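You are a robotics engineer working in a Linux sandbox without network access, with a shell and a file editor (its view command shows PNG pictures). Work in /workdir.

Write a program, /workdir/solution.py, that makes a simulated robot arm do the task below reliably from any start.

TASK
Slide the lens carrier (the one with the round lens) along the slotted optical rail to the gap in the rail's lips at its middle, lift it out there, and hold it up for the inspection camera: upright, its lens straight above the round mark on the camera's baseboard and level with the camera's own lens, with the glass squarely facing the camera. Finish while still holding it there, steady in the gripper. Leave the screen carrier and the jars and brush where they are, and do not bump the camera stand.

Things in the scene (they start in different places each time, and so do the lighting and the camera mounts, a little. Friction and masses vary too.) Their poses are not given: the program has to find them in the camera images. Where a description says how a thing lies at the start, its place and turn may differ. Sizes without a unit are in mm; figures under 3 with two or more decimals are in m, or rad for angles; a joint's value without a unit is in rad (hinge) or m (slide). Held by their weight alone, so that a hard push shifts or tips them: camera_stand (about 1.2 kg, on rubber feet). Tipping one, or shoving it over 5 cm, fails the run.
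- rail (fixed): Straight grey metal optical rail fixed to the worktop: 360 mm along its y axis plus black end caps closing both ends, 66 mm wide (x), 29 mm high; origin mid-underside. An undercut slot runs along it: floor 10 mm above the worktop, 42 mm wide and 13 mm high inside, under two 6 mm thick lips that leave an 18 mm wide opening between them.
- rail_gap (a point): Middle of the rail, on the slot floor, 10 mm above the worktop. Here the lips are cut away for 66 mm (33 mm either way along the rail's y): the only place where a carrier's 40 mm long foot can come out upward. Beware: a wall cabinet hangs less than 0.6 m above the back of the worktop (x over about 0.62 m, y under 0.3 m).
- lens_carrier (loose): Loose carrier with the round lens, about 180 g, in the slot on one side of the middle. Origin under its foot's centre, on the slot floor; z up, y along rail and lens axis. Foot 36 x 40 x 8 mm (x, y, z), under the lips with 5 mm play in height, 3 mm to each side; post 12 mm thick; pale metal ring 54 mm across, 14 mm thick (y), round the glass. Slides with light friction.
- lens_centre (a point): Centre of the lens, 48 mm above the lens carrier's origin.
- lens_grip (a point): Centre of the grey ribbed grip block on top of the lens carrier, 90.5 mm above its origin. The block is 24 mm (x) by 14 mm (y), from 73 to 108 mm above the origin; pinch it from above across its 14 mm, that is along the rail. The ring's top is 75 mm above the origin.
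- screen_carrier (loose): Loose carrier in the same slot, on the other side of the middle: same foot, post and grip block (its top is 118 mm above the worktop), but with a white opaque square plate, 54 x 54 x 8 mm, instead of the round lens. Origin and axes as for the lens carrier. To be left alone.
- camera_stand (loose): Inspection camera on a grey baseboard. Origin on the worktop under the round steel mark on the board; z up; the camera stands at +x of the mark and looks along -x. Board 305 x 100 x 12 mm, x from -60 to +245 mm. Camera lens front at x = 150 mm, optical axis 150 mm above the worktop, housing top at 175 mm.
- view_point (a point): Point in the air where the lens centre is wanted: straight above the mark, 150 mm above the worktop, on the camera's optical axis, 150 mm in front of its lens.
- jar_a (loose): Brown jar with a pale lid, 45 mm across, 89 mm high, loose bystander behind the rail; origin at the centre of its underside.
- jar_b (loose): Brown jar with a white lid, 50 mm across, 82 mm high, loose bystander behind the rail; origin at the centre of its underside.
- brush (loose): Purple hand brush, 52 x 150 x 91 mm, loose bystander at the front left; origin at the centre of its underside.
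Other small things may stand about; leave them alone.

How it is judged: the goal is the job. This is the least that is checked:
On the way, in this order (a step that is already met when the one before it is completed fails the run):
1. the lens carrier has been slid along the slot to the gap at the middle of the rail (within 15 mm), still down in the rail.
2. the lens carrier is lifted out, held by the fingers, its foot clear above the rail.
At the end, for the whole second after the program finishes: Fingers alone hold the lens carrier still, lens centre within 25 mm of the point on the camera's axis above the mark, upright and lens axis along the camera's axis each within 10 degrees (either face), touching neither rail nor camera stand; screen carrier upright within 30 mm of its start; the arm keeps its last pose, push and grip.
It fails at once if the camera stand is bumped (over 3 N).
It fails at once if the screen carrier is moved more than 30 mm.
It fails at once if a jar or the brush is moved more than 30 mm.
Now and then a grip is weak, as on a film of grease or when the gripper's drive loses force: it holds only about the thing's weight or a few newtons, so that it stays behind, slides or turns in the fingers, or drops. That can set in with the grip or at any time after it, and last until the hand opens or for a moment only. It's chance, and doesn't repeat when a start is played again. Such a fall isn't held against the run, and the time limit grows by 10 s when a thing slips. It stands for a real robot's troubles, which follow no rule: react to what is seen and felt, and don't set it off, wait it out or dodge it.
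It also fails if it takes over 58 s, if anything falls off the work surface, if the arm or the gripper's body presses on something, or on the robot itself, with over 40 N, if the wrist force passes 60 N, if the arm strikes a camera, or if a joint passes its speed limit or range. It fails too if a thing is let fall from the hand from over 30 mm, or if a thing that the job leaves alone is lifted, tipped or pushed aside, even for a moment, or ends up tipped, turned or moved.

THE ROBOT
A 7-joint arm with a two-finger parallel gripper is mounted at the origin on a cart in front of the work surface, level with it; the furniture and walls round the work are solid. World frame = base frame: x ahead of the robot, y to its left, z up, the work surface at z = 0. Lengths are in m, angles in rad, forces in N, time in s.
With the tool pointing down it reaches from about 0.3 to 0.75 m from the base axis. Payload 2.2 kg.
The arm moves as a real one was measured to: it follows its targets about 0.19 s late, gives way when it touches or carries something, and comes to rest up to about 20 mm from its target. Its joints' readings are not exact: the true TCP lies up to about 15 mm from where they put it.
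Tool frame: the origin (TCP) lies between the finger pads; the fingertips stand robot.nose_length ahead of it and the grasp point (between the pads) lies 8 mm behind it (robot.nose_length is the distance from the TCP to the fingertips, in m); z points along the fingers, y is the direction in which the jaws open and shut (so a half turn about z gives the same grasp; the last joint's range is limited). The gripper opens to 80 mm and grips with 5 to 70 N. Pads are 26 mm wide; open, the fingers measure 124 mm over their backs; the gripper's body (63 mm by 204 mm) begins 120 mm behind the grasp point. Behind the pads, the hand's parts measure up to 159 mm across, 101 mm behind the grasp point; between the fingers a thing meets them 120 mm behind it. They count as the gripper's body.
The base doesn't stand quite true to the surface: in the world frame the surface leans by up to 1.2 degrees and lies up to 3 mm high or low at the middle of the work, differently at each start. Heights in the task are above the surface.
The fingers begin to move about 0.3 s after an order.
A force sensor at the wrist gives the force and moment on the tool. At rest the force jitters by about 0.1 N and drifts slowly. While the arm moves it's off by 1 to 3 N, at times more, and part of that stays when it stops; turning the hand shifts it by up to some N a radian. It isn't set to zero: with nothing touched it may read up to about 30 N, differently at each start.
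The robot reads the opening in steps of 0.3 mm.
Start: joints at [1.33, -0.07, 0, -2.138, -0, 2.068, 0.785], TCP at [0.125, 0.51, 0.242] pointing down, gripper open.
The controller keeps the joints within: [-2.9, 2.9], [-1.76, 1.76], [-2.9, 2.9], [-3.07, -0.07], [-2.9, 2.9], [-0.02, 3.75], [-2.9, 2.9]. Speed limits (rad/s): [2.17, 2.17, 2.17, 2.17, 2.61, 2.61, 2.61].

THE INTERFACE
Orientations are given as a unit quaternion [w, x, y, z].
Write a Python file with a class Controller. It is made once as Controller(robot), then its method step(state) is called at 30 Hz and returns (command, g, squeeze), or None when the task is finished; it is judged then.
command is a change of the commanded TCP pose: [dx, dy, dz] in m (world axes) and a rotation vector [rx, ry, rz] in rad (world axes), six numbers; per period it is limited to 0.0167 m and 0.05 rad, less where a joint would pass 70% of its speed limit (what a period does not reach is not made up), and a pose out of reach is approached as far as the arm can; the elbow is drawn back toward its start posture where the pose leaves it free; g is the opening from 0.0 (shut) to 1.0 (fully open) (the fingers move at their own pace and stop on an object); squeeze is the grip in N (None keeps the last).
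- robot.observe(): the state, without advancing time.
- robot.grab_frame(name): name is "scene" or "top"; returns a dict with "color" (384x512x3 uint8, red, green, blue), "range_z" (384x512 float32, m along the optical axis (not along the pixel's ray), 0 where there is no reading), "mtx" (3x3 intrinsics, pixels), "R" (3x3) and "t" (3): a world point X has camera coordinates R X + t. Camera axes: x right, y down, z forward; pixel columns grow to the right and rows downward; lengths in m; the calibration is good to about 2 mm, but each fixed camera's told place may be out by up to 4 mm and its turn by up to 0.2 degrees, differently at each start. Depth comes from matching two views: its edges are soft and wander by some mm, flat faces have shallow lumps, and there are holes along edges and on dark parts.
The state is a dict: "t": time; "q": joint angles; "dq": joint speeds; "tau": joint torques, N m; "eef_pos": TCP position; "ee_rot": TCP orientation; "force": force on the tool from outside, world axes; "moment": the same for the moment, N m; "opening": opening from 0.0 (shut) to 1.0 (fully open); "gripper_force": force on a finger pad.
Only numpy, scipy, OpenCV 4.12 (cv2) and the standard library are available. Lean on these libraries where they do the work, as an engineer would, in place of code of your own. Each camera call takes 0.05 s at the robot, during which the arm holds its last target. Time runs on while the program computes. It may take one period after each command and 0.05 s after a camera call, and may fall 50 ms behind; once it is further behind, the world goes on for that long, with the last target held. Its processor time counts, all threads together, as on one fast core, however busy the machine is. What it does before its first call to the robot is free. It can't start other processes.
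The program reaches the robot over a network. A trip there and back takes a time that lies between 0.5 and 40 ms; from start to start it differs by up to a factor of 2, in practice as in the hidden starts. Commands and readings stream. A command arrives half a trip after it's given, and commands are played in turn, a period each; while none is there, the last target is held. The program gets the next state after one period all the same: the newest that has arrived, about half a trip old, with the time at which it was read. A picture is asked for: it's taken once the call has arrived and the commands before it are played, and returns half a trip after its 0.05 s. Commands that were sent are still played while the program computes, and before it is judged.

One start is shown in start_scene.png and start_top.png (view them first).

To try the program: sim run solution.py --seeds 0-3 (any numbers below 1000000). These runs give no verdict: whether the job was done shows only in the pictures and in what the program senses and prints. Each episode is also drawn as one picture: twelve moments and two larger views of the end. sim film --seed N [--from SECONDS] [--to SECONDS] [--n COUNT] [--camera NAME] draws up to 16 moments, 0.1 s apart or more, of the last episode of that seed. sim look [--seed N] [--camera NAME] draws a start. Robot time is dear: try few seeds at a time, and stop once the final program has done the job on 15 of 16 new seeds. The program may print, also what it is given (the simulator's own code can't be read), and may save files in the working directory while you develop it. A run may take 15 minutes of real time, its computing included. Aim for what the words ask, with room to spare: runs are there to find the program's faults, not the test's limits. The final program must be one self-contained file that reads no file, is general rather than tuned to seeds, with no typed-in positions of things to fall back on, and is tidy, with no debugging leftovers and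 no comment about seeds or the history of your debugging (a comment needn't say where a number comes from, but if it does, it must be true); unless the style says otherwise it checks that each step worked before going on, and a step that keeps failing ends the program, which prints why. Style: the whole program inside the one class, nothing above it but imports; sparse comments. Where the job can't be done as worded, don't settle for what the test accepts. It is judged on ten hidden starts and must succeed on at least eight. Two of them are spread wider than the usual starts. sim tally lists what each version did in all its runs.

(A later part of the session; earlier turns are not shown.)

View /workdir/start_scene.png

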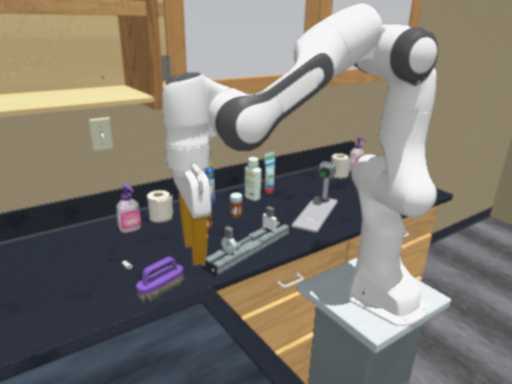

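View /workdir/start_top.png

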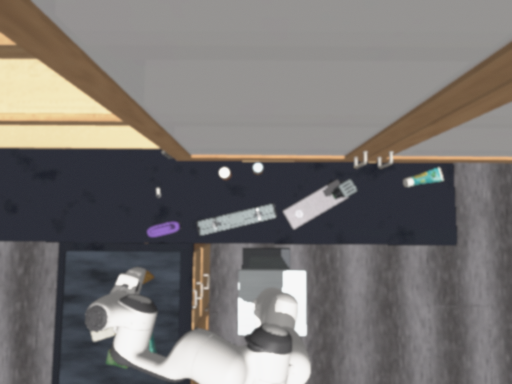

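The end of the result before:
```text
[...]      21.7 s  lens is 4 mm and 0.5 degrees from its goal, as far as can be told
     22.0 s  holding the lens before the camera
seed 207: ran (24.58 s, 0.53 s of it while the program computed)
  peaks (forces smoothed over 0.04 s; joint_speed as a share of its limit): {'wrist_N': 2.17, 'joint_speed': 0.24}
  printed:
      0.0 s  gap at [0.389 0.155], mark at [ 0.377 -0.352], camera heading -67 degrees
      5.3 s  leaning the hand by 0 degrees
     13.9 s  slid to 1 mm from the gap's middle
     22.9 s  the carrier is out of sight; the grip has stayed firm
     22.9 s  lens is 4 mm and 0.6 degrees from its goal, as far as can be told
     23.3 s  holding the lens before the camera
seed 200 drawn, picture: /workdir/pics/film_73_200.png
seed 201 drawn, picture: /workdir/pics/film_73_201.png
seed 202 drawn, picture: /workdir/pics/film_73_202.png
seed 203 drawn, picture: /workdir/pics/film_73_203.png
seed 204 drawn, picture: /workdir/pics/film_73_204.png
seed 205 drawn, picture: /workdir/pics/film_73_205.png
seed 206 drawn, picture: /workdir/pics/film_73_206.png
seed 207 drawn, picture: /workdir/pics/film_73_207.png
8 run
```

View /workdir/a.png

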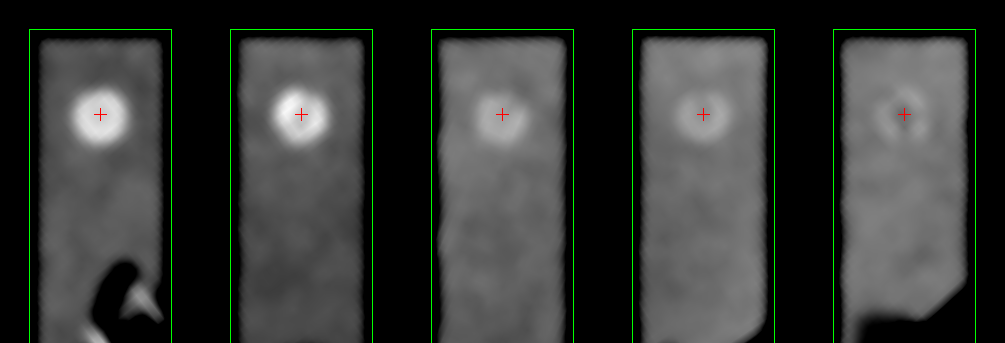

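```bash
cd /workdir; sim run solution.py --seeds 208-215 | grep -v -e printed -e drawn; sim tally | tail -4; python3 - <<'E'
import cv2,numpy as np,glob
T=[]
for s in range(200,216):
    im=cv2.imread(sorted(glob.glob('pics/film_*_%d.png'%s))[-1])[675:]
    t=np.hstack([im[130:310,220:520],im[90:350,780:1080][30:210+0]*0+im[120:300,780:1080]]);cv2.putText(t,str(s),(3,15),0,.5,(0,255,255));T.append(cv2.resize(t,None,fx=1.35,fy=1.35,interpolation=2))
cv2.imwrite('a.png',np.vstack([np.hstack(T[i:i+2]) for i in range(0,16,2)]))
E
```

View /workdir/a.png

```text
seed 208: ran (25.65 s, 0.59 s of it while the program computed)
  peaks (forces smoothed over 0.04 s; joint_speed as a share of its limit): {'wrist_N': 2.95, 'joint_speed': 0.25}
      0.0 s  gap at [0.448 0.196], mark at [ 0.421 -0.353], camera heading -50 degrees
      5.3 s  leaning the hand by 0 degrees
     13.8 s  slid to 0 mm from the gap's middle
     24.0 s  the carrier is out of sight; the grip has stayed firm
     24.0 s  lens is 3 mm and 0.5 degrees from its goal, as far as can be told
     24.3 s  holding the lens before the camera
seed 209: ran (25.37 s, 0.4 s of it while the program computed)
  peaks (forces smoothed over 0.04 s; joint_speed as a share of its limit): {'wrist_N': 2.08, 'joint_speed': 0.34}
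      0.0 s  gap at [0.427 0.195], mark at [ 0.405 -0.182], camera heading -40 degrees
      5.0 s  leaning the hand by 0 degrees
     13.6 s  slid to 3 mm from the gap's middle
     23.7 s  lens is 2 mm and 0.2 degrees from its goal, as far as can be told
     24.0 s  holding the lens before the camera
seed 210: ran (24.62 s, 0.7 s of it while the program computed)
  peaks (forces smoothed over 0.04 s; joint_speed as a share of its limit): {'wrist_N': 3.2, 'joint_speed': 0.29}
      0.0 s  gap at [0.415 0.112], mark at [ 0.365 -0.226], camera heading -44 degrees
      5.3 s  leaning the hand by 0 degrees
     14.3 s  slid to 3 mm from the gap's middle
     23.0 s  the carrier is out of sight; the grip has stayed firm
     23.0 s  lens is 5 mm and 0.6 degrees from its goal, as far as can be told
     23.3 s  holding the lens before the camera
seed 211: ran (26.65 s, 0.8 s of it while the program computed)
  peaks (forces smoothed over 0.04 s; joint_speed as a share of its limit): {'wrist_N': 3.51, 'joint_speed': 0.28}
      0.0 s  gap at [0.475 0.273], mark at [ 0.388 -0.349], camera heading -54 degrees
      5.4 s  leaning the hand by 0 degrees
     14.3 s  slid to 0 mm from the gap's middle
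     25.0 s  the carrier is out of sight; the grip has stayed firm
     25.0 s  lens is 4 mm and 0.5 degrees from its goal, as far as can be told
     25.3 s  holding the lens before the camera
seed 212: ran (24.22 s, 0.64 s of it while the program computed)
  peaks (forces smoothed over 0.04 s; joint_speed as a share of its limit): {'wrist_N': 2.14, 'joint_speed': 0.25}
      0.0 s  gap at [0.428 0.145], mark at [ 0.395 -0.271], camera heading -63 degrees
      5.5 s  leaning the hand by 0 degrees
     14.0 s  slid to 1 mm from the gap's middle
     22.5 s  the carrier is out of sight; the grip has stayed firm
     22.5 s  lens is 5 mm and 0.7 degrees from its goal, as far as can be told
     22.9 s  holding the lens before the camera
seed 213: ran (24.65 s, 0.93 s of it while the program computed)
  peaks (forces smoothed over 0.04 s; joint_speed as a share of its limit): {'wrist_N': 3.11, 'joint_speed': 0.27}
      0.0 s  gap at [0.452 0.163], mark at [ 0.383 -0.291], camera heading -62 degrees
      5.8 s  leaning the hand by 0 degrees
     14.1 s  slid to 0 mm from the gap's middle
     22.9 s  the carrier is out of sight; the grip has stayed firm
     22.9 s  lens is 6 mm and 0.8 degrees from its goal, as far as can be told
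     23.3 s  holding the lens before the camera
seed 214: ran (26.87 s, 0.95 s of it while the program computed)
  peaks (forces smoothed over 0.04 s; joint_speed as a share of its limit): {'wrist_N': 2.77, 'joint_speed': 0.31}
      0.0 s  gap at [0.466 0.266], mark at [ 0.385 -0.274], camera heading -36 degrees
      5.9 s  leaning the hand by 0 degrees
     15.3 s  slid to 2 mm from the gap's middle
     25.2 s  the carrier is out of sight; the grip has stayed firm
     25.2 s  lens is 5 mm and 0.5 degrees from its goal, as far as can be told
     25.5 s  holding the lens before the camera
seed 215: ran (25.47 s, 0.72 s of it while the program computed)
  peaks (forces smoothed over 0.04 s; joint_speed as a share of its limit): {'wrist_N': 2.96, 'joint_speed': 0.3}
      0.0 s  gap at [0.479 0.205], mark at [ 0.432 -0.292], camera heading -36 degrees
      5.3 s  leaning the hand by 0 degrees
     14.5 s  slid to 2 mm from the gap's middle
     23.8 s  the carrier is out of sight; the grip has stayed firm
     23.8 s  lens is 1 mm and 0.0 degrees from its goal, as far as can be told
     24.1 s  holding the lens before the camera
8 run
version 7, dev.py: 2 runs, on seeds 17-18; peak wrist force 6 N, highest fall 5 mm, largest shift of a thing to be left alone 0 mm
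version 8, scan.py: 24 runs, on seeds 100-123; peak wrist force 0 N, highest fall 0 mm, largest shift of a thing to be left alone 0 mm
version 9, dev.py: 5 runs, on seeds 7,18,106,112,117; peak wrist force 3 N, highest fall 4 mm, largest shift of a thing to be left alone 0 mm
version 10, solution.py as it stands: 16 runs, on seeds 200-215; peak wrist force 4 N, highest fall 0 mm, largest shift of a thing to be left alone 0 mm
```

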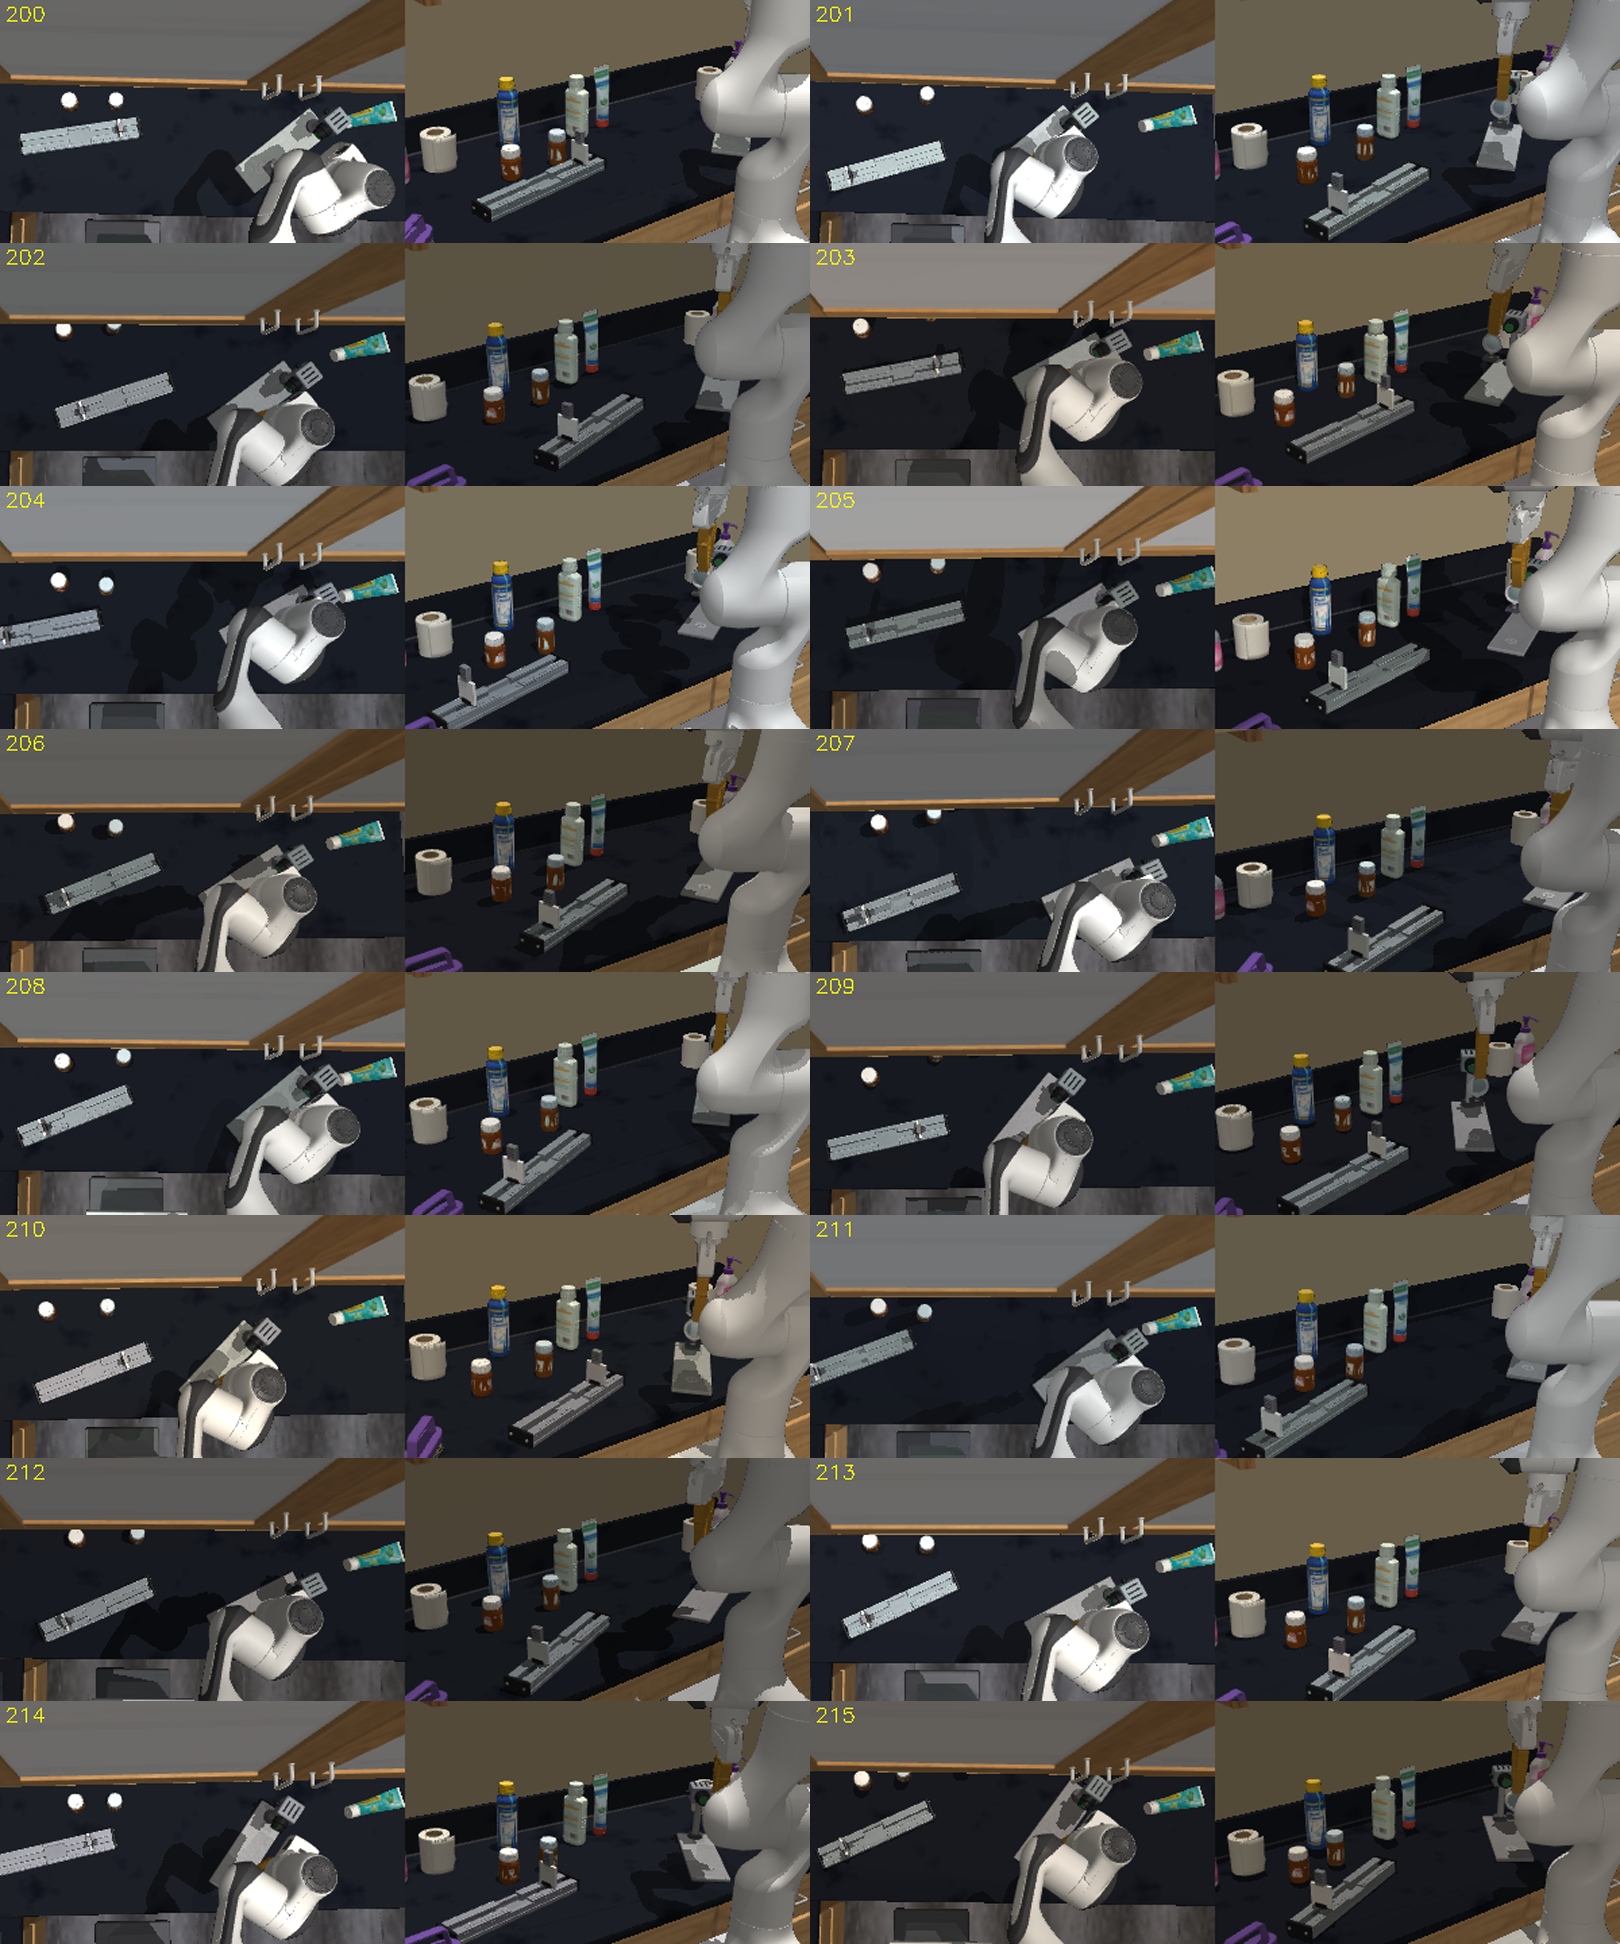

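```bash
cd /workdir; sed -n '288,$p' solution.py; grep -n -i -e seed -e debug -e 'open(' solution.py; sim tally | tail -1
```

```text
        self.arm_error = self.arm_error + self.bearing(self.state["eef_pos"]).inv().apply(error)

    def jaw_gap(self):
        return self.state["opening"] * self.JAW_SPAN

    def holding(self):
        return 0.009 < self.jaw_gap() < 0.0175

    def firm(self):
        return self.holding() and self.state["gripper_force"] > 0.8 * self.SQUEEZE

    def tare(self):
        self.force_zero = np.mean(self.forces, 0)

    def load(self):
        return np.mean(self.forces, 0) - self.force_zero

    def leaning(self, lean):
        """Hand in a carrier's frame: jaws along y, wrist leaning toward -x."""
        return self.DOWN * Rotation.from_euler("y", lean)

    def hand_for(self, place, rot):
        hand = rot * self.held_rot.inv()
        return place - hand.apply(self.held_at + self.slipped), hand

    def carried(self):
        hand = self.tool_rot()
        return self.tcp() + hand.apply(self.held_at + self.slipped), hand * self.held_rot

    def jacobian(self):
        links = ((0, 0.333, 0), (0, 0, -1), (0, 0.316, 1), (0.0825, 0, 1), (-0.0825, 0.384, -1), (0, 0, 1), (0.088, 0, 1))
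        origin, frame, origins, axes = np.zeros(3), np.eye(3), [], []
        for (a, d, twist), q in zip(links, self.state["q"]):
            ca, c, s = 1 - abs(twist), np.cos(q), np.sin(q)
            origin = origin + frame @ [a, -twist * d, ca * d]
            frame = frame @ [[c, -s, 0], [s * ca, c * ca, -twist], [s * twist, c * twist, ca]]
            origins.append(origin)
            axes.append(frame[:, 2])
        return np.c_[np.cross(axes, self.state["eef_pos"] - origins), axes].T

    def servo(self, give=False):
        """One period: the reference, a trim for the standing error and a lead for the joints' friction.

        With give, the hand yields to loads across the slot instead of fighting them.
        """
        then, then_rot = self.trail[0]
        self.due = self.due + 0.2 * (then - self.due)
        self.due_rot = Rotation.from_rotvec(0.2 * (then_rot * self.due_rot.inv()).as_rotvec()) * self.due_rot
        under_way = np.linalg.norm(self.ref - self.due) / 0.015 + (self.ref_rot * self.due_rot.inv()).magnitude() / 0.04
        gain = 1.2 / self.RATE / (1 + under_way ** 2)
        nudge = gain * (self.due - self.state["eef_pos"])
        if give:
            load = self.rail_rot.inv().apply(self.load())
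            excess = (load - np.clip(load, -3.5, 3.5)) * [1, 0, 1]
            nudge = self.rail_rot.inv().apply(nudge)
            nudge = self.rail_rot.apply(np.where(excess != 0, 0.003 * excess / self.RATE, nudge))
        self.trim = np.clip(self.trim + nudge, -0.03, 0.03)
        self.trim_rot = np.clip(self.trim_rot + gain * (self.due_rot * self.tool_rot().inv()).as_rotvec(), -0.08, 0.08)
        self.trail.append((self.ref, self.ref_rot))
        aim, aim_rot = self.ref + self.trim, Rotation.from_rotvec(self.trim_rot) * self.ref_rot
        jacobian = self.jacobian()
        joint_move = np.linalg.pinv(jacobian) @ np.r_[aim - self.aim, (aim_rot * self.aim_rot.inv()).as_rotvec()]
        self.heading = np.clip(self.heading + joint_move / (0.5 * self.STICTION), -1, 1)
        self.aim, self.aim_rot = aim, aim_rot
        lead = jacobian @ (self.STICTION * self.heading)
        shift = aim + lead[:3] - self.sent
        turn = (Rotation.from_rotvec(lead[3:]) * aim_rot * self.sent_rot.inv()).as_rotvec()
        shift *= min(1.0, 0.016 / (np.linalg.norm(shift) + 1e-12))
        turn *= min(1.0, 0.048 / (np.linalg.norm(turn) + 1e-12))
        self.sent, self.sent_rot = self.sent + shift, Rotation.from_rotvec(turn) * self.sent_rot
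        return np.r_[shift, turn]

    def move(self, tcp, hand, speed=0.25, limit=25.0, give=False, carrying=False):
        """Smooth straight move; stops and returns False on too much load or a lost carrier."""
        start, start_rot = self.ref, self.ref_rot
        shift, turn = tcp - self.bearing(tcp).apply(self.arm_error) - start, (hand * start_rot.inv()).as_rotvec()
        length = np.linalg.norm(shift)
        seconds = max(1.57 * length / speed, 1.57 * np.linalg.norm(turn) / 1.0, 4 * np.sqrt(length), 0.2)
        for s in 0.5 - 0.5 * np.cos(np.linspace(0, np.pi, int(seconds * self.RATE) + 1)[1:]):
            if np.linalg.norm(self.load()) > limit or (carrying and not self.holding()):
                self.halt()
                return False
            self.ref, self.ref_rot = start + s * shift, Rotation.from_rotvec(s * turn) * start_rot
            yield self.servo(give)
        return True

    def travel(self, tcp, hand, speed=0.25):
        if not (yield from self.move(tcp, hand, speed)):
            raise RuntimeError("the hand has run into something")

    def halt(self):
        self.ref, self.ref_rot = self.state["eef_pos"].copy(), self.tool_rot()
        self.due, self.due_rot = self.ref, self.ref_rot
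        self.trail.extend([(self.ref, self.ref_rot)] * self.trail.maxlen)

    def settle(self, within=0.002, give=False):
        """Work the standing error down, then hold the target until the arm is at rest."""
        places = deque(maxlen=5)
        trimming = True
        for tick in range(int(2.2 * self.RATE)):
            yield self.servo(give) if trimming else np.zeros(6)
            places.append(self.state["eef_pos"])
            still = tick >= 9 and np.linalg.norm(places[-1] - places[0]) < 0.0008
            near = np.linalg.norm(self.ref - places[-1]) < within
            square = (self.ref_rot * self.tool_rot().inv()).magnitude() < 6 * within
            if still and (not trimming or (near and square)):
                return
            trimming = tick < 1.5 * self.RATE

    def set_jaw(self, gap):
        self.jaw = gap / self.JAW_SPAN
        gaps = deque(maxlen=6)
        for tick in range(2 * self.RATE):
            yield np.zeros(6)
            gaps.append(self.jaw_gap())
            if tick > 0.6 * self.RATE and np.ptp(gaps) < 0.0004:
                return

    # ---- cameras

    def look(self, name, count=2):
        frames = [self.robot.grab_frame(name) for _ in range(count)]
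        depths = np.array([f["range_z"] for f in frames])
        valid = (depths > 0).sum(0)
        depth = np.where(2 * valid >= count, depths.sum(0) / np.maximum(valid, 1), np.nan)
        frame = frames[0]
        eye = -frame["R"].T @ frame["t"] + (self.scene_error if name == "scene" else 0)
        rgb = np.mean([f["color"] for f in frames], 0, dtype=np.float32)
        return {"rgb": rgb, "depth": depth, "eye": eye, "K": frame["mtx"], "R": frame["R"]}

    @staticmethod
    def rays(view):
        v, u = np.indices(view["depth"].shape)
        return np.dstack([u, v, np.ones_like(u)]) @ (np.linalg.inv(view["K"]).T @ view["R"])

    def cloud(self, view):
        return view["eye"] + self.rays(view) * view["depth"][..., None]

    @staticmethod
    def project(view, points):
        p = (points - view["eye"]) @ (view["K"] @ view["R"]).T
        return p[..., 0] / p[..., 2], p[..., 1] / p[..., 2], p[..., 2]

    def sample(self, view, image, points):
        u, v, _ = self.project(view, points)
        return map_coordinates(image, [v, u], order=1, mode="nearest")

    def across(self, view, point):
        """2 x 3 map from a small move of the point to its move in the picture, in metres."""
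        c = view["R"] @ (point - view["eye"])
        return view["R"][:2] - np.outer(c[:2] / c[2], view["R"][2])

    def unproject(self, view, point, shift):
        return np.linalg.pinv(self.across(view, point)) @ shift

    def in_sight(self, view, point):
        return not np.any(self.behind(view, point + self.box(*[(-0.02, 0.02)] * 3)) < -0.15)

    def behind(self, view, points):
        """How far beyond the points the camera sees; negative where they are hidden."""
        return self.sample(view, view["depth"], points) - self.project(view, points)[2]

    # ---- the worktop and what stands on it

    def on_top(self, xy, height):
        z = (xy - self.WORK_MIDDLE) @ self.slope
        return np.concatenate([xy, np.asarray(z)[..., None]], -1) + height * self.up

    def height(self, points):
        return points[..., 2] - (points[..., :2] - self.WORK_MIDDLE) @ self.slope

    def level(self, yaw):
        return self.tilt * Rotation.from_euler("z", yaw)

    @staticmethod
    def yaw_of(rot):
        x, y, _ = rot.apply([1, 0, 0])
        return np.arctan2(y, x)

    def fit_worktop(self, view):
        p = self.cloud(view)[::2, ::2].reshape(-1, 3)
        p = p[(abs(p[:, 2]) < 0.03) & (abs(p[:, 0] - 0.52) < 0.22) & (abs(p[:, 1]) < 0.6)]
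        terms = np.c_[p[:, :2] - self.WORK_MIDDLE, np.ones(len(p))]
        keep = np.ones(len(p), bool)
        for _ in range(6):
            plane = np.linalg.lstsq(terms[keep], p[keep, 2], rcond=None)[0]
            off = p[:, 2] - terms @ plane
            keep = abs(off) < 2.2 * off[keep].std()
        return plane

    def survey(self):
        top, scene = self.look("top", 4), self.look("scene")
        planes = self.fit_worktop(top), self.fit_worktop(scene)
        self.slope = 0.6 * planes[0][:2] + 0.4 * planes[1][:2]
        self.tilt = Rotation.from_rotvec([self.slope[1], -self.slope[0], 0])
        self.up = self.tilt.apply([0, 0, 1])
        self.top_eye = top["eye"]
        # The worktop's known height is better than the depth's scale.
        self.top_scale = top["eye"][2] / (top["eye"][2] - planes[0][2])
        top["depth"] *= self.top_scale
        cloud = self.cloud(top)
        top["height"], top["grey"] = self.height(cloud), top["rgb"].mean(2)
        self.first_top = top
        self.grid = np.stack(np.meshgrid(np.arange(0.2, 0.8, self.CELL), np.arange(-0.7, 0.7, self.CELL), indexing="ij"), -1)
        self.room = self.clear_room(top)

        xy, yaw = self.find_slab(top, 0.36, 0.066, self.RAIL_TOP)
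        xy, yaw = self.fit_slab(top, xy, yaw, (-0.18, 0.18), 0.066, self.RAIL_TOP, 0.2)
        self.gap, self.rail_rot = self.on_top(xy, self.FLOOR), self.level(yaw - np.pi / 2)
        local = (cloud - self.gap) @ self.rail_rot.as_matrix()
        self.carriers = []
        for side in (-1, 1):
            p = local[(abs(local[..., 0]) < 0.03) & (abs(side * local[..., 1] - 0.11) < 0.08) & (abs(local[..., 2] - 0.09) < 0.04)]
            if len(p) < 4:
                raise RuntimeError("a carrier is missing from the rail")
            self.carriers.append(self.gap + self.rail_rot.apply([0, np.average(p[:, 1], weights=p[:, 2] - 0.05), 0]))

        top["grey"][(abs(local[..., 0]) < 0.045) & (abs(local[..., 1]) < 0.2)] = 0
        xy, yaw = self.find_slab(top, 0.305, 0.1, self.BOARD_TOP)
        yaw = max((yaw, yaw - np.pi), key=lambda a: self.housing_seen((top, scene), xy, a))
        xy = xy - 0.0925 * np.array([np.cos(yaw), np.sin(yaw)])
        xy, yaw = self.fit_slab(top, xy, yaw, (-0.06, 0.245), 0.1, self.BOARD_TOP, 0.15)
        self.mark, self.stand_rot = self.on_top(xy, 0), self.level(yaw)
        self.view_place = self.on_top(xy, self.VIEW_Z - self.LENS_Z)
        self.view_rot = self.level(yaw % np.pi - np.pi / 2)

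        # The cabinet's doors, at the height of the wrist.
        p = cloud[(abs(cloud[..., 2] - 0.65) < 0.15) & (cloud[..., 0] > 0.45) & (abs(cloud[..., 1] + 0.1) < 0.3)]
        wrist_radius, handles, margin = 0.048, 0.035, 0.02
        self.wrist_limit = np.median(p[:, 0]) - handles - wrist_radius - margin if len(p) > 100 else np.inf
        self.say(f"gap at {np.round(self.gap[:2], 3)}, mark at {np.round(self.mark[:2], 3)}, camera heading {np.degrees(yaw):.0f} degrees")

    def clear_room(self, top):
        """For each grid cell within easy reach, the distance to anything but bare worktop."""
        points = self.on_top(self.grid, 0)
        level, grey = self.sample(top, top["height"], points), self.sample(top, top["grey"], points)
        bare = (abs(level) < 0.015) & (grey < self.pale(top))
        bare = cv2.medianBlur(np.uint8(bare), 3)
        room = np.minimum(distance_transform_edt(bare), distance_transform_edt(~(level > 0.13)) - 10) * self.CELL
        return room * (np.linalg.norm(self.grid, axis=2) < 0.62) * (self.grid[..., 0] > 0.33)

    @staticmethod
    def pale(top):
        return 1.8 * np.median(top["grey"][abs(top["height"]) < 0.006])

    def choose_lean(self):
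        """Lean the hand back until the wrist clears the cabinet, as far as the elbow can fold."""
        stations = (self.lens_start, self.rail_rot), (self.gap, self.rail_rot), (self.view_place, self.view_rot)
        chosen = 0.0
        for lean in np.radians(np.arange(0, 31, 2)):
            axes = np.array([(rot * self.leaning(lean)).apply([0, 0, 1]) for _, rot in stations])
            wrists = np.array([place for place, _ in stations]) + self.GRIP_Z * self.up - self.WRIST_SETBACK * axes
            arms = wrists - [0, 0, 0.333]
            along = (arms * axes).sum(1)
            if np.hypot(along, np.linalg.norm(np.cross(arms, axes), axis=1) - 0.088).min() < 0.235:
                break
            chosen = lean
            if wrists[1:, 0].max() < self.wrist_limit:
                break
        self.say(f"leaning the hand by {np.degrees(chosen):.0f} degrees")
        return chosen

    def find_slab(self, top, length, width, height):
        """Coarse centre and heading of a pale slab on the dark worktop; hidden parts do not count."""
        points = self.on_top(self.grid, height)
        level = self.sample(top, top["height"], points)
        pale = self.sample(top, top["grey"], points) > self.pale(top)
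        evidence = np.where(pale & (level > -0.03), abs(level - height) < 0.018, -1).astype(np.float32)
        evidence[~(level < 0.15)] = 0
        k = np.arange(-42, 43) * self.CELL
        best = (0.3, None, None)
        for yaw in np.radians(np.arange(0, 180, 4)):
            c, s = np.cos(yaw), np.sin(yaw)
            outside = np.maximum(abs(k[:, None] * c + k * s) - length / 2, abs(k * c - k[:, None] * s) - width / 2)
            kernel = np.float32(np.clip(-2 * outside / self.CELL, -1, 1) * (outside < 0.02))
            score = cv2.filter2D(evidence, -1, kernel / abs(kernel).sum(), borderType=cv2.BORDER_CONSTANT)
            if score.max() > best[0]:
                best = (score.max(), self.grid.reshape(-1, 2)[score.argmax()], yaw)
        if best[1] is None:
            raise RuntimeError(f"nothing {length * 1e3:.0f} by {width * 1e3:.0f} mm is in sight")
        return best[1:]

    def fit_slab(self, top, xy, yaw, ends, width, height, clear_to):
        """Refine a slab's pose by fitting a blurred rectangle to the pixels along its edge."""
        origin, rays = self.on_top(xy, height), self.rays(top)
        points = top["eye"] + rays * ((origin - top["eye"]) @ self.up / (rays @ self.up))[..., None]
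        hidden = cv2.dilate(np.uint8(~(top["height"] < height + 0.03)), np.ones((3, 3))) > 0
        use = (np.linalg.norm(points - origin, axis=2) < 0.25) & ~hidden
        points, grey = points[use], top["grey"][use]

        def inside(fit, p):
            x, y, _ = self.level(fit[2]).inv().apply(p - self.on_top(fit[:2], height)).T
            return np.array([x - ends[0], ends[1] - x, width / 2 - abs(y)])

        def misfit(fit, p, seen):
            return fit[3] + (fit[4] - fit[3]) * ndtr((inside(fit, p) + fit[5]) / 0.004).prod(0) - seen

        fit = np.r_[xy, yaw, 0, 0, 0]
        for _ in range(3):
            edges = inside(fit, points)
            depth = edges.min(0)
            band = (abs(depth) < 0.013) & (edges[0] + ends[0] < clear_to)
            fit[3:5] = np.median(grey[band & (depth < -0.005)]), np.median(grey[band & (depth > 0.005)])
            fit = least_squares(misfit, fit, args=(points[band], grey[band]), loss="soft_l1", f_scale=8,
                                x_scale=[0.001, 0.001, 0.01, 5, 5, 0.001], max_nfev=15).x
        return fit[:2], fit[2]

    def housing_seen(self, views, board_xy, yaw):
        points = self.on_top(board_xy, 0) + self.level(yaw).apply(self.box((0.08, 0.1, 0.12), (-0.01, 0.01), (0.145, 0.16)))
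        beyond = np.concatenate([self.behind(view, points) for view in views])
        return np.sum(abs(beyond) < 0.06) - np.sum(beyond > 0.06)

    # ---- outlines of the fingers and carriers

    @staticmethod
    def box(xs, ys, zs):
        return np.array([[x, y, z] for x in xs for y in ys for z in zs])

    def carrier_parts(self, place, rot, lens=True):
        """Convex parts: ring or plate, grip block, post, foot."""
        turns = np.linspace(0, 2 * np.pi, 24, endpoint=False)
        ring = np.array([[0.027 * np.cos(a), y, self.LENS_Z + 0.027 * np.sin(a)] for a in turns for y in (-0.007, 0.007)])
        parts = [ring if lens else self.box((-0.027, 0.027), (-0.004, 0.004), (0.021, 0.075)),
                 self.box((-0.012, 0.012), (-0.007, 0.007), (0.073, 0.108)),
                 self.box((-0.006, 0.006), (-0.006, 0.006), (0.008, 0.022)),
                 self.box((-0.018, 0.018), (-0.02, 0.02), (0, 0.008))]
        return [place + rot.apply(p) for p in parts]

    def hand_parts(self):
        """Convex parts: two wedge-shaped fingers and the gripper's body."""
        half, profile = self.jaw_gap() / 2, ((0.004, self.robot.nose_length), (0.039, -0.07), (0.038, -0.115))
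        parts = [np.vstack([self.box((-0.013, 0.013), (s * half, s * (half + thick)), (z,)) for thick, z in profile]) for s in (-1, 1)]
        parts.append(self.box((-0.034, 0.034), (-0.11, 0.11), (-0.105, -0.2)))
        return [self.tcp() + self.tool_rot().apply(p) for p in parts]

    def outline(self, view, parts, covers):
        """Rows of (u, v, outward normal, length) along the parts' joint outline, less the covers."""
        hulls = [cv2.convexHull(np.float32(np.column_stack(self.project(view, p)[:2])))[:, 0] for p in (*parts, *covers)]
        rows = []
        for hull in hulls[:len(parts)]:
            for a, edge in zip(hull, np.roll(hull, -1, 0) - hull):
                length = np.linalg.norm(edge)
                count = int(np.ceil(length))
                for k in range(count):
                    p = (a + edge * (k + 0.5) / count).tolist()
                    if all(h is hull or cv2.pointPolygonTest(h, p, True) < (0.3 if i < len(parts) else -1) for i, h in enumerate(hulls)):
                        rows.append([*p, edge[1] / length, -edge[0] / length, length / count])
        return np.array(rows)

    def match(self, view, parts, covers=(), reach=0.02, orange=False):
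        """Shift in the picture, in metres, that best lays the outline on edges, and its score."""
        rows = self.outline(view, parts, covers)
        if len(rows) < 12:
            return np.zeros(2), 0.0
        fine = 4
        cell = self.project(view, parts[0].mean(0))[2] / view["K"][0, 0] / fine
        n = int(reach / cell)
        corner = np.floor(rows[:, :2].min(0) - n / fine - 2)
        size = (np.ceil(rows[:, :2].max(0) + n / fine + 2 - corner) * fine).astype(int)
        image = view["rgb"][..., 0] - view["rgb"][..., 2] if orange else view["rgb"]
        crop = cv2.warpAffine(image, np.c_[np.eye(2) / fine, corner], tuple(size),
                              flags=cv2.INTER_CUBIC | cv2.WARP_INVERSE_MAP, borderMode=cv2.BORDER_REPLICATE)
        dv, du = np.gradient(cv2.GaussianBlur(crop, (0, 0), 1.5) * fine, axis=(0, 1))
        score = np.zeros((2 * n + 1, 2 * n + 1))
        for (u, v), (nu, nv, weight) in zip(np.rint((rows[:, :2] - corner) * fine).astype(int), rows[:, 2:].tolist()):
            window = np.s_[v - n:v + n + 1, u - n:u + n + 1]
            normal, tangent = du[window] * nu + dv[window] * nv, dv[window] * nu - du[window] * nv
            if orange:
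                normal, tangent = -normal, abs(tangent)
            else:
                normal, tangent = (np.sqrt(np.einsum("ijk,ijk->ij", g, g) / 3) for g in (normal, tangent))
            score += weight * (normal - 0.5 * tangent) / (np.hypot(normal, tangent) + 20)
        best = np.unravel_index(score.argmax(), score.shape)
        return (np.array(best[::-1]) - n) * cell, score[best] / rows[:, 4].sum()

    def find_fingers(self, view, reach=0.015):
        parts = self.hand_parts()
        return self.match(view, parts[:2], parts[2:], reach, orange=True)

    def correct_arm(self, view):
        shift, score = self.find_fingers(view)
        if score > 0.23:
            self.shift_arm(self.unproject(view, self.tcp(), shift))
        return score > 0.23

    def identify(self, view):
        """Tell the round, bluish lens from the square screen, and register the scene camera on the two."""
        fits, likeness = [], []
        patch = self.rail_rot.apply(self.box(np.linspace(-0.008, 0.008, 5), (0,), np.linspace(-0.008, 0.008, 5)))
        for place in self.carriers:
            square, ring = (self.match(view, self.carrier_parts(place, self.rail_rot, lens)[:2], reach=0.025) for lens in (False, True))
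            centre = place + self.LENS_Z * self.up + self.unproject(view, place, max(square, ring, key=lambda fit: fit[1])[0])
            red, blue = (self.sample(view, view["rgb"][..., c], centre + patch).mean() for c in (0, 2))
            fits.append((square, ring))
            likeness.append(ring[1] - square[1] + (blue - red) / (blue + red))
        lens = int(np.argmax(likeness))
        shifts = [self.unproject(view, self.carriers[i], fits[i][i == lens][0]) for i in (0, 1)]
        if np.ptp(likeness) < 0.06 or np.linalg.norm(shifts[0] - shifts[1]) > 0.014:
            return False
        self.scene_error = self.scene_error - np.mean(shifts, 0)
        self.lens_start = self.carriers[lens]
        return True

    def ring_drop(self, view):
        """How far the ring sits below its proper place under the fingertips; None if it is not seen."""
        place, rot = self.carried()
        shift, score = self.match(view, self.carrier_parts(place - 0.006 * self.up, rot)[:1], self.hand_parts(), reach=0.012)
        if score < 0.25:
            return None
        return 0.006 - (shift - self.find_fingers(view)[0])[1] / (self.across(view, place) @ self.up)[1]

    def find_slip(self, view):
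        """Offset of the lifted carrier from its proper place, in the tool's frame; None if it is not seen."""
        hand = self.tool_rot()
        place, rot = self.tcp() + hand.apply(self.held_at), hand * self.held_rot
        ring, _, post, foot = self.carrier_parts(place, rot)
        shift, score = self.match_depth(view, (ring, post, foot), self.hand_parts(), reach=0.04)
        if score < 0.2:
            return None
        touch_up, score = self.match(view, [ring + self.unproject(view, place, shift)], self.hand_parts(), reach=0.006)
        if score > 0.35:
            shift = shift + touch_up
        axes = rot.as_matrix()[:, ::2]
        across = self.across(view, place) @ axes
        return hand.inv().apply(axes @ np.linalg.solve(across.T @ across + np.diag([0.1, 0]), across.T @ shift))

    def match_depth(self, view, parts, covers, reach):
        """Like match, but lays the filled shape on pixels at its own distance, whatever is behind it."""
        u, v, distance = self.project(view, parts[0].mean(0))
        cell = distance / view["K"][0, 0]
        n, half = int(reach / cell), 28

        def filled(shapes, radius):
            mask = np.zeros((2 * radius + 1,) * 2, np.uint8)
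            for shape in shapes:
                pixels = np.column_stack(self.project(view, shape)[:2]) - [int(u), int(v)] + radius
                cv2.fillConvexPoly(mask, cv2.convexHull(np.int32(16 * pixels)), 255, cv2.LINE_AA, 4)
            return np.float32(mask) / 255

        beyond = view["depth"] - distance
        evidence = np.float32(abs(beyond - 0.015) < 0.06) - np.float32(beyond > 0.12)
        evidence = cv2.getRectSubPix(evidence, (2 * (half + n) + 1,) * 2, (int(u), int(v))) * (1 - filled(covers, half + n))
        shape = filled(parts, half)
        score = cv2.resize(cv2.matchTemplate(evidence, shape / shape.sum(), cv2.TM_CCORR), None, fx=3, fy=3, interpolation=cv2.INTER_CUBIC)
        best = np.unravel_index(score.argmax(), score.shape)
        return ((np.array(best[::-1]) - 1) / 3 - n) * cell, score[best]
version 10, solution.py as it stands: 16 runs, on seeds 200-215; peak wrist force 4 N, highest fall 0 mm, largest shift of a thing to be left alone 0 mm
```

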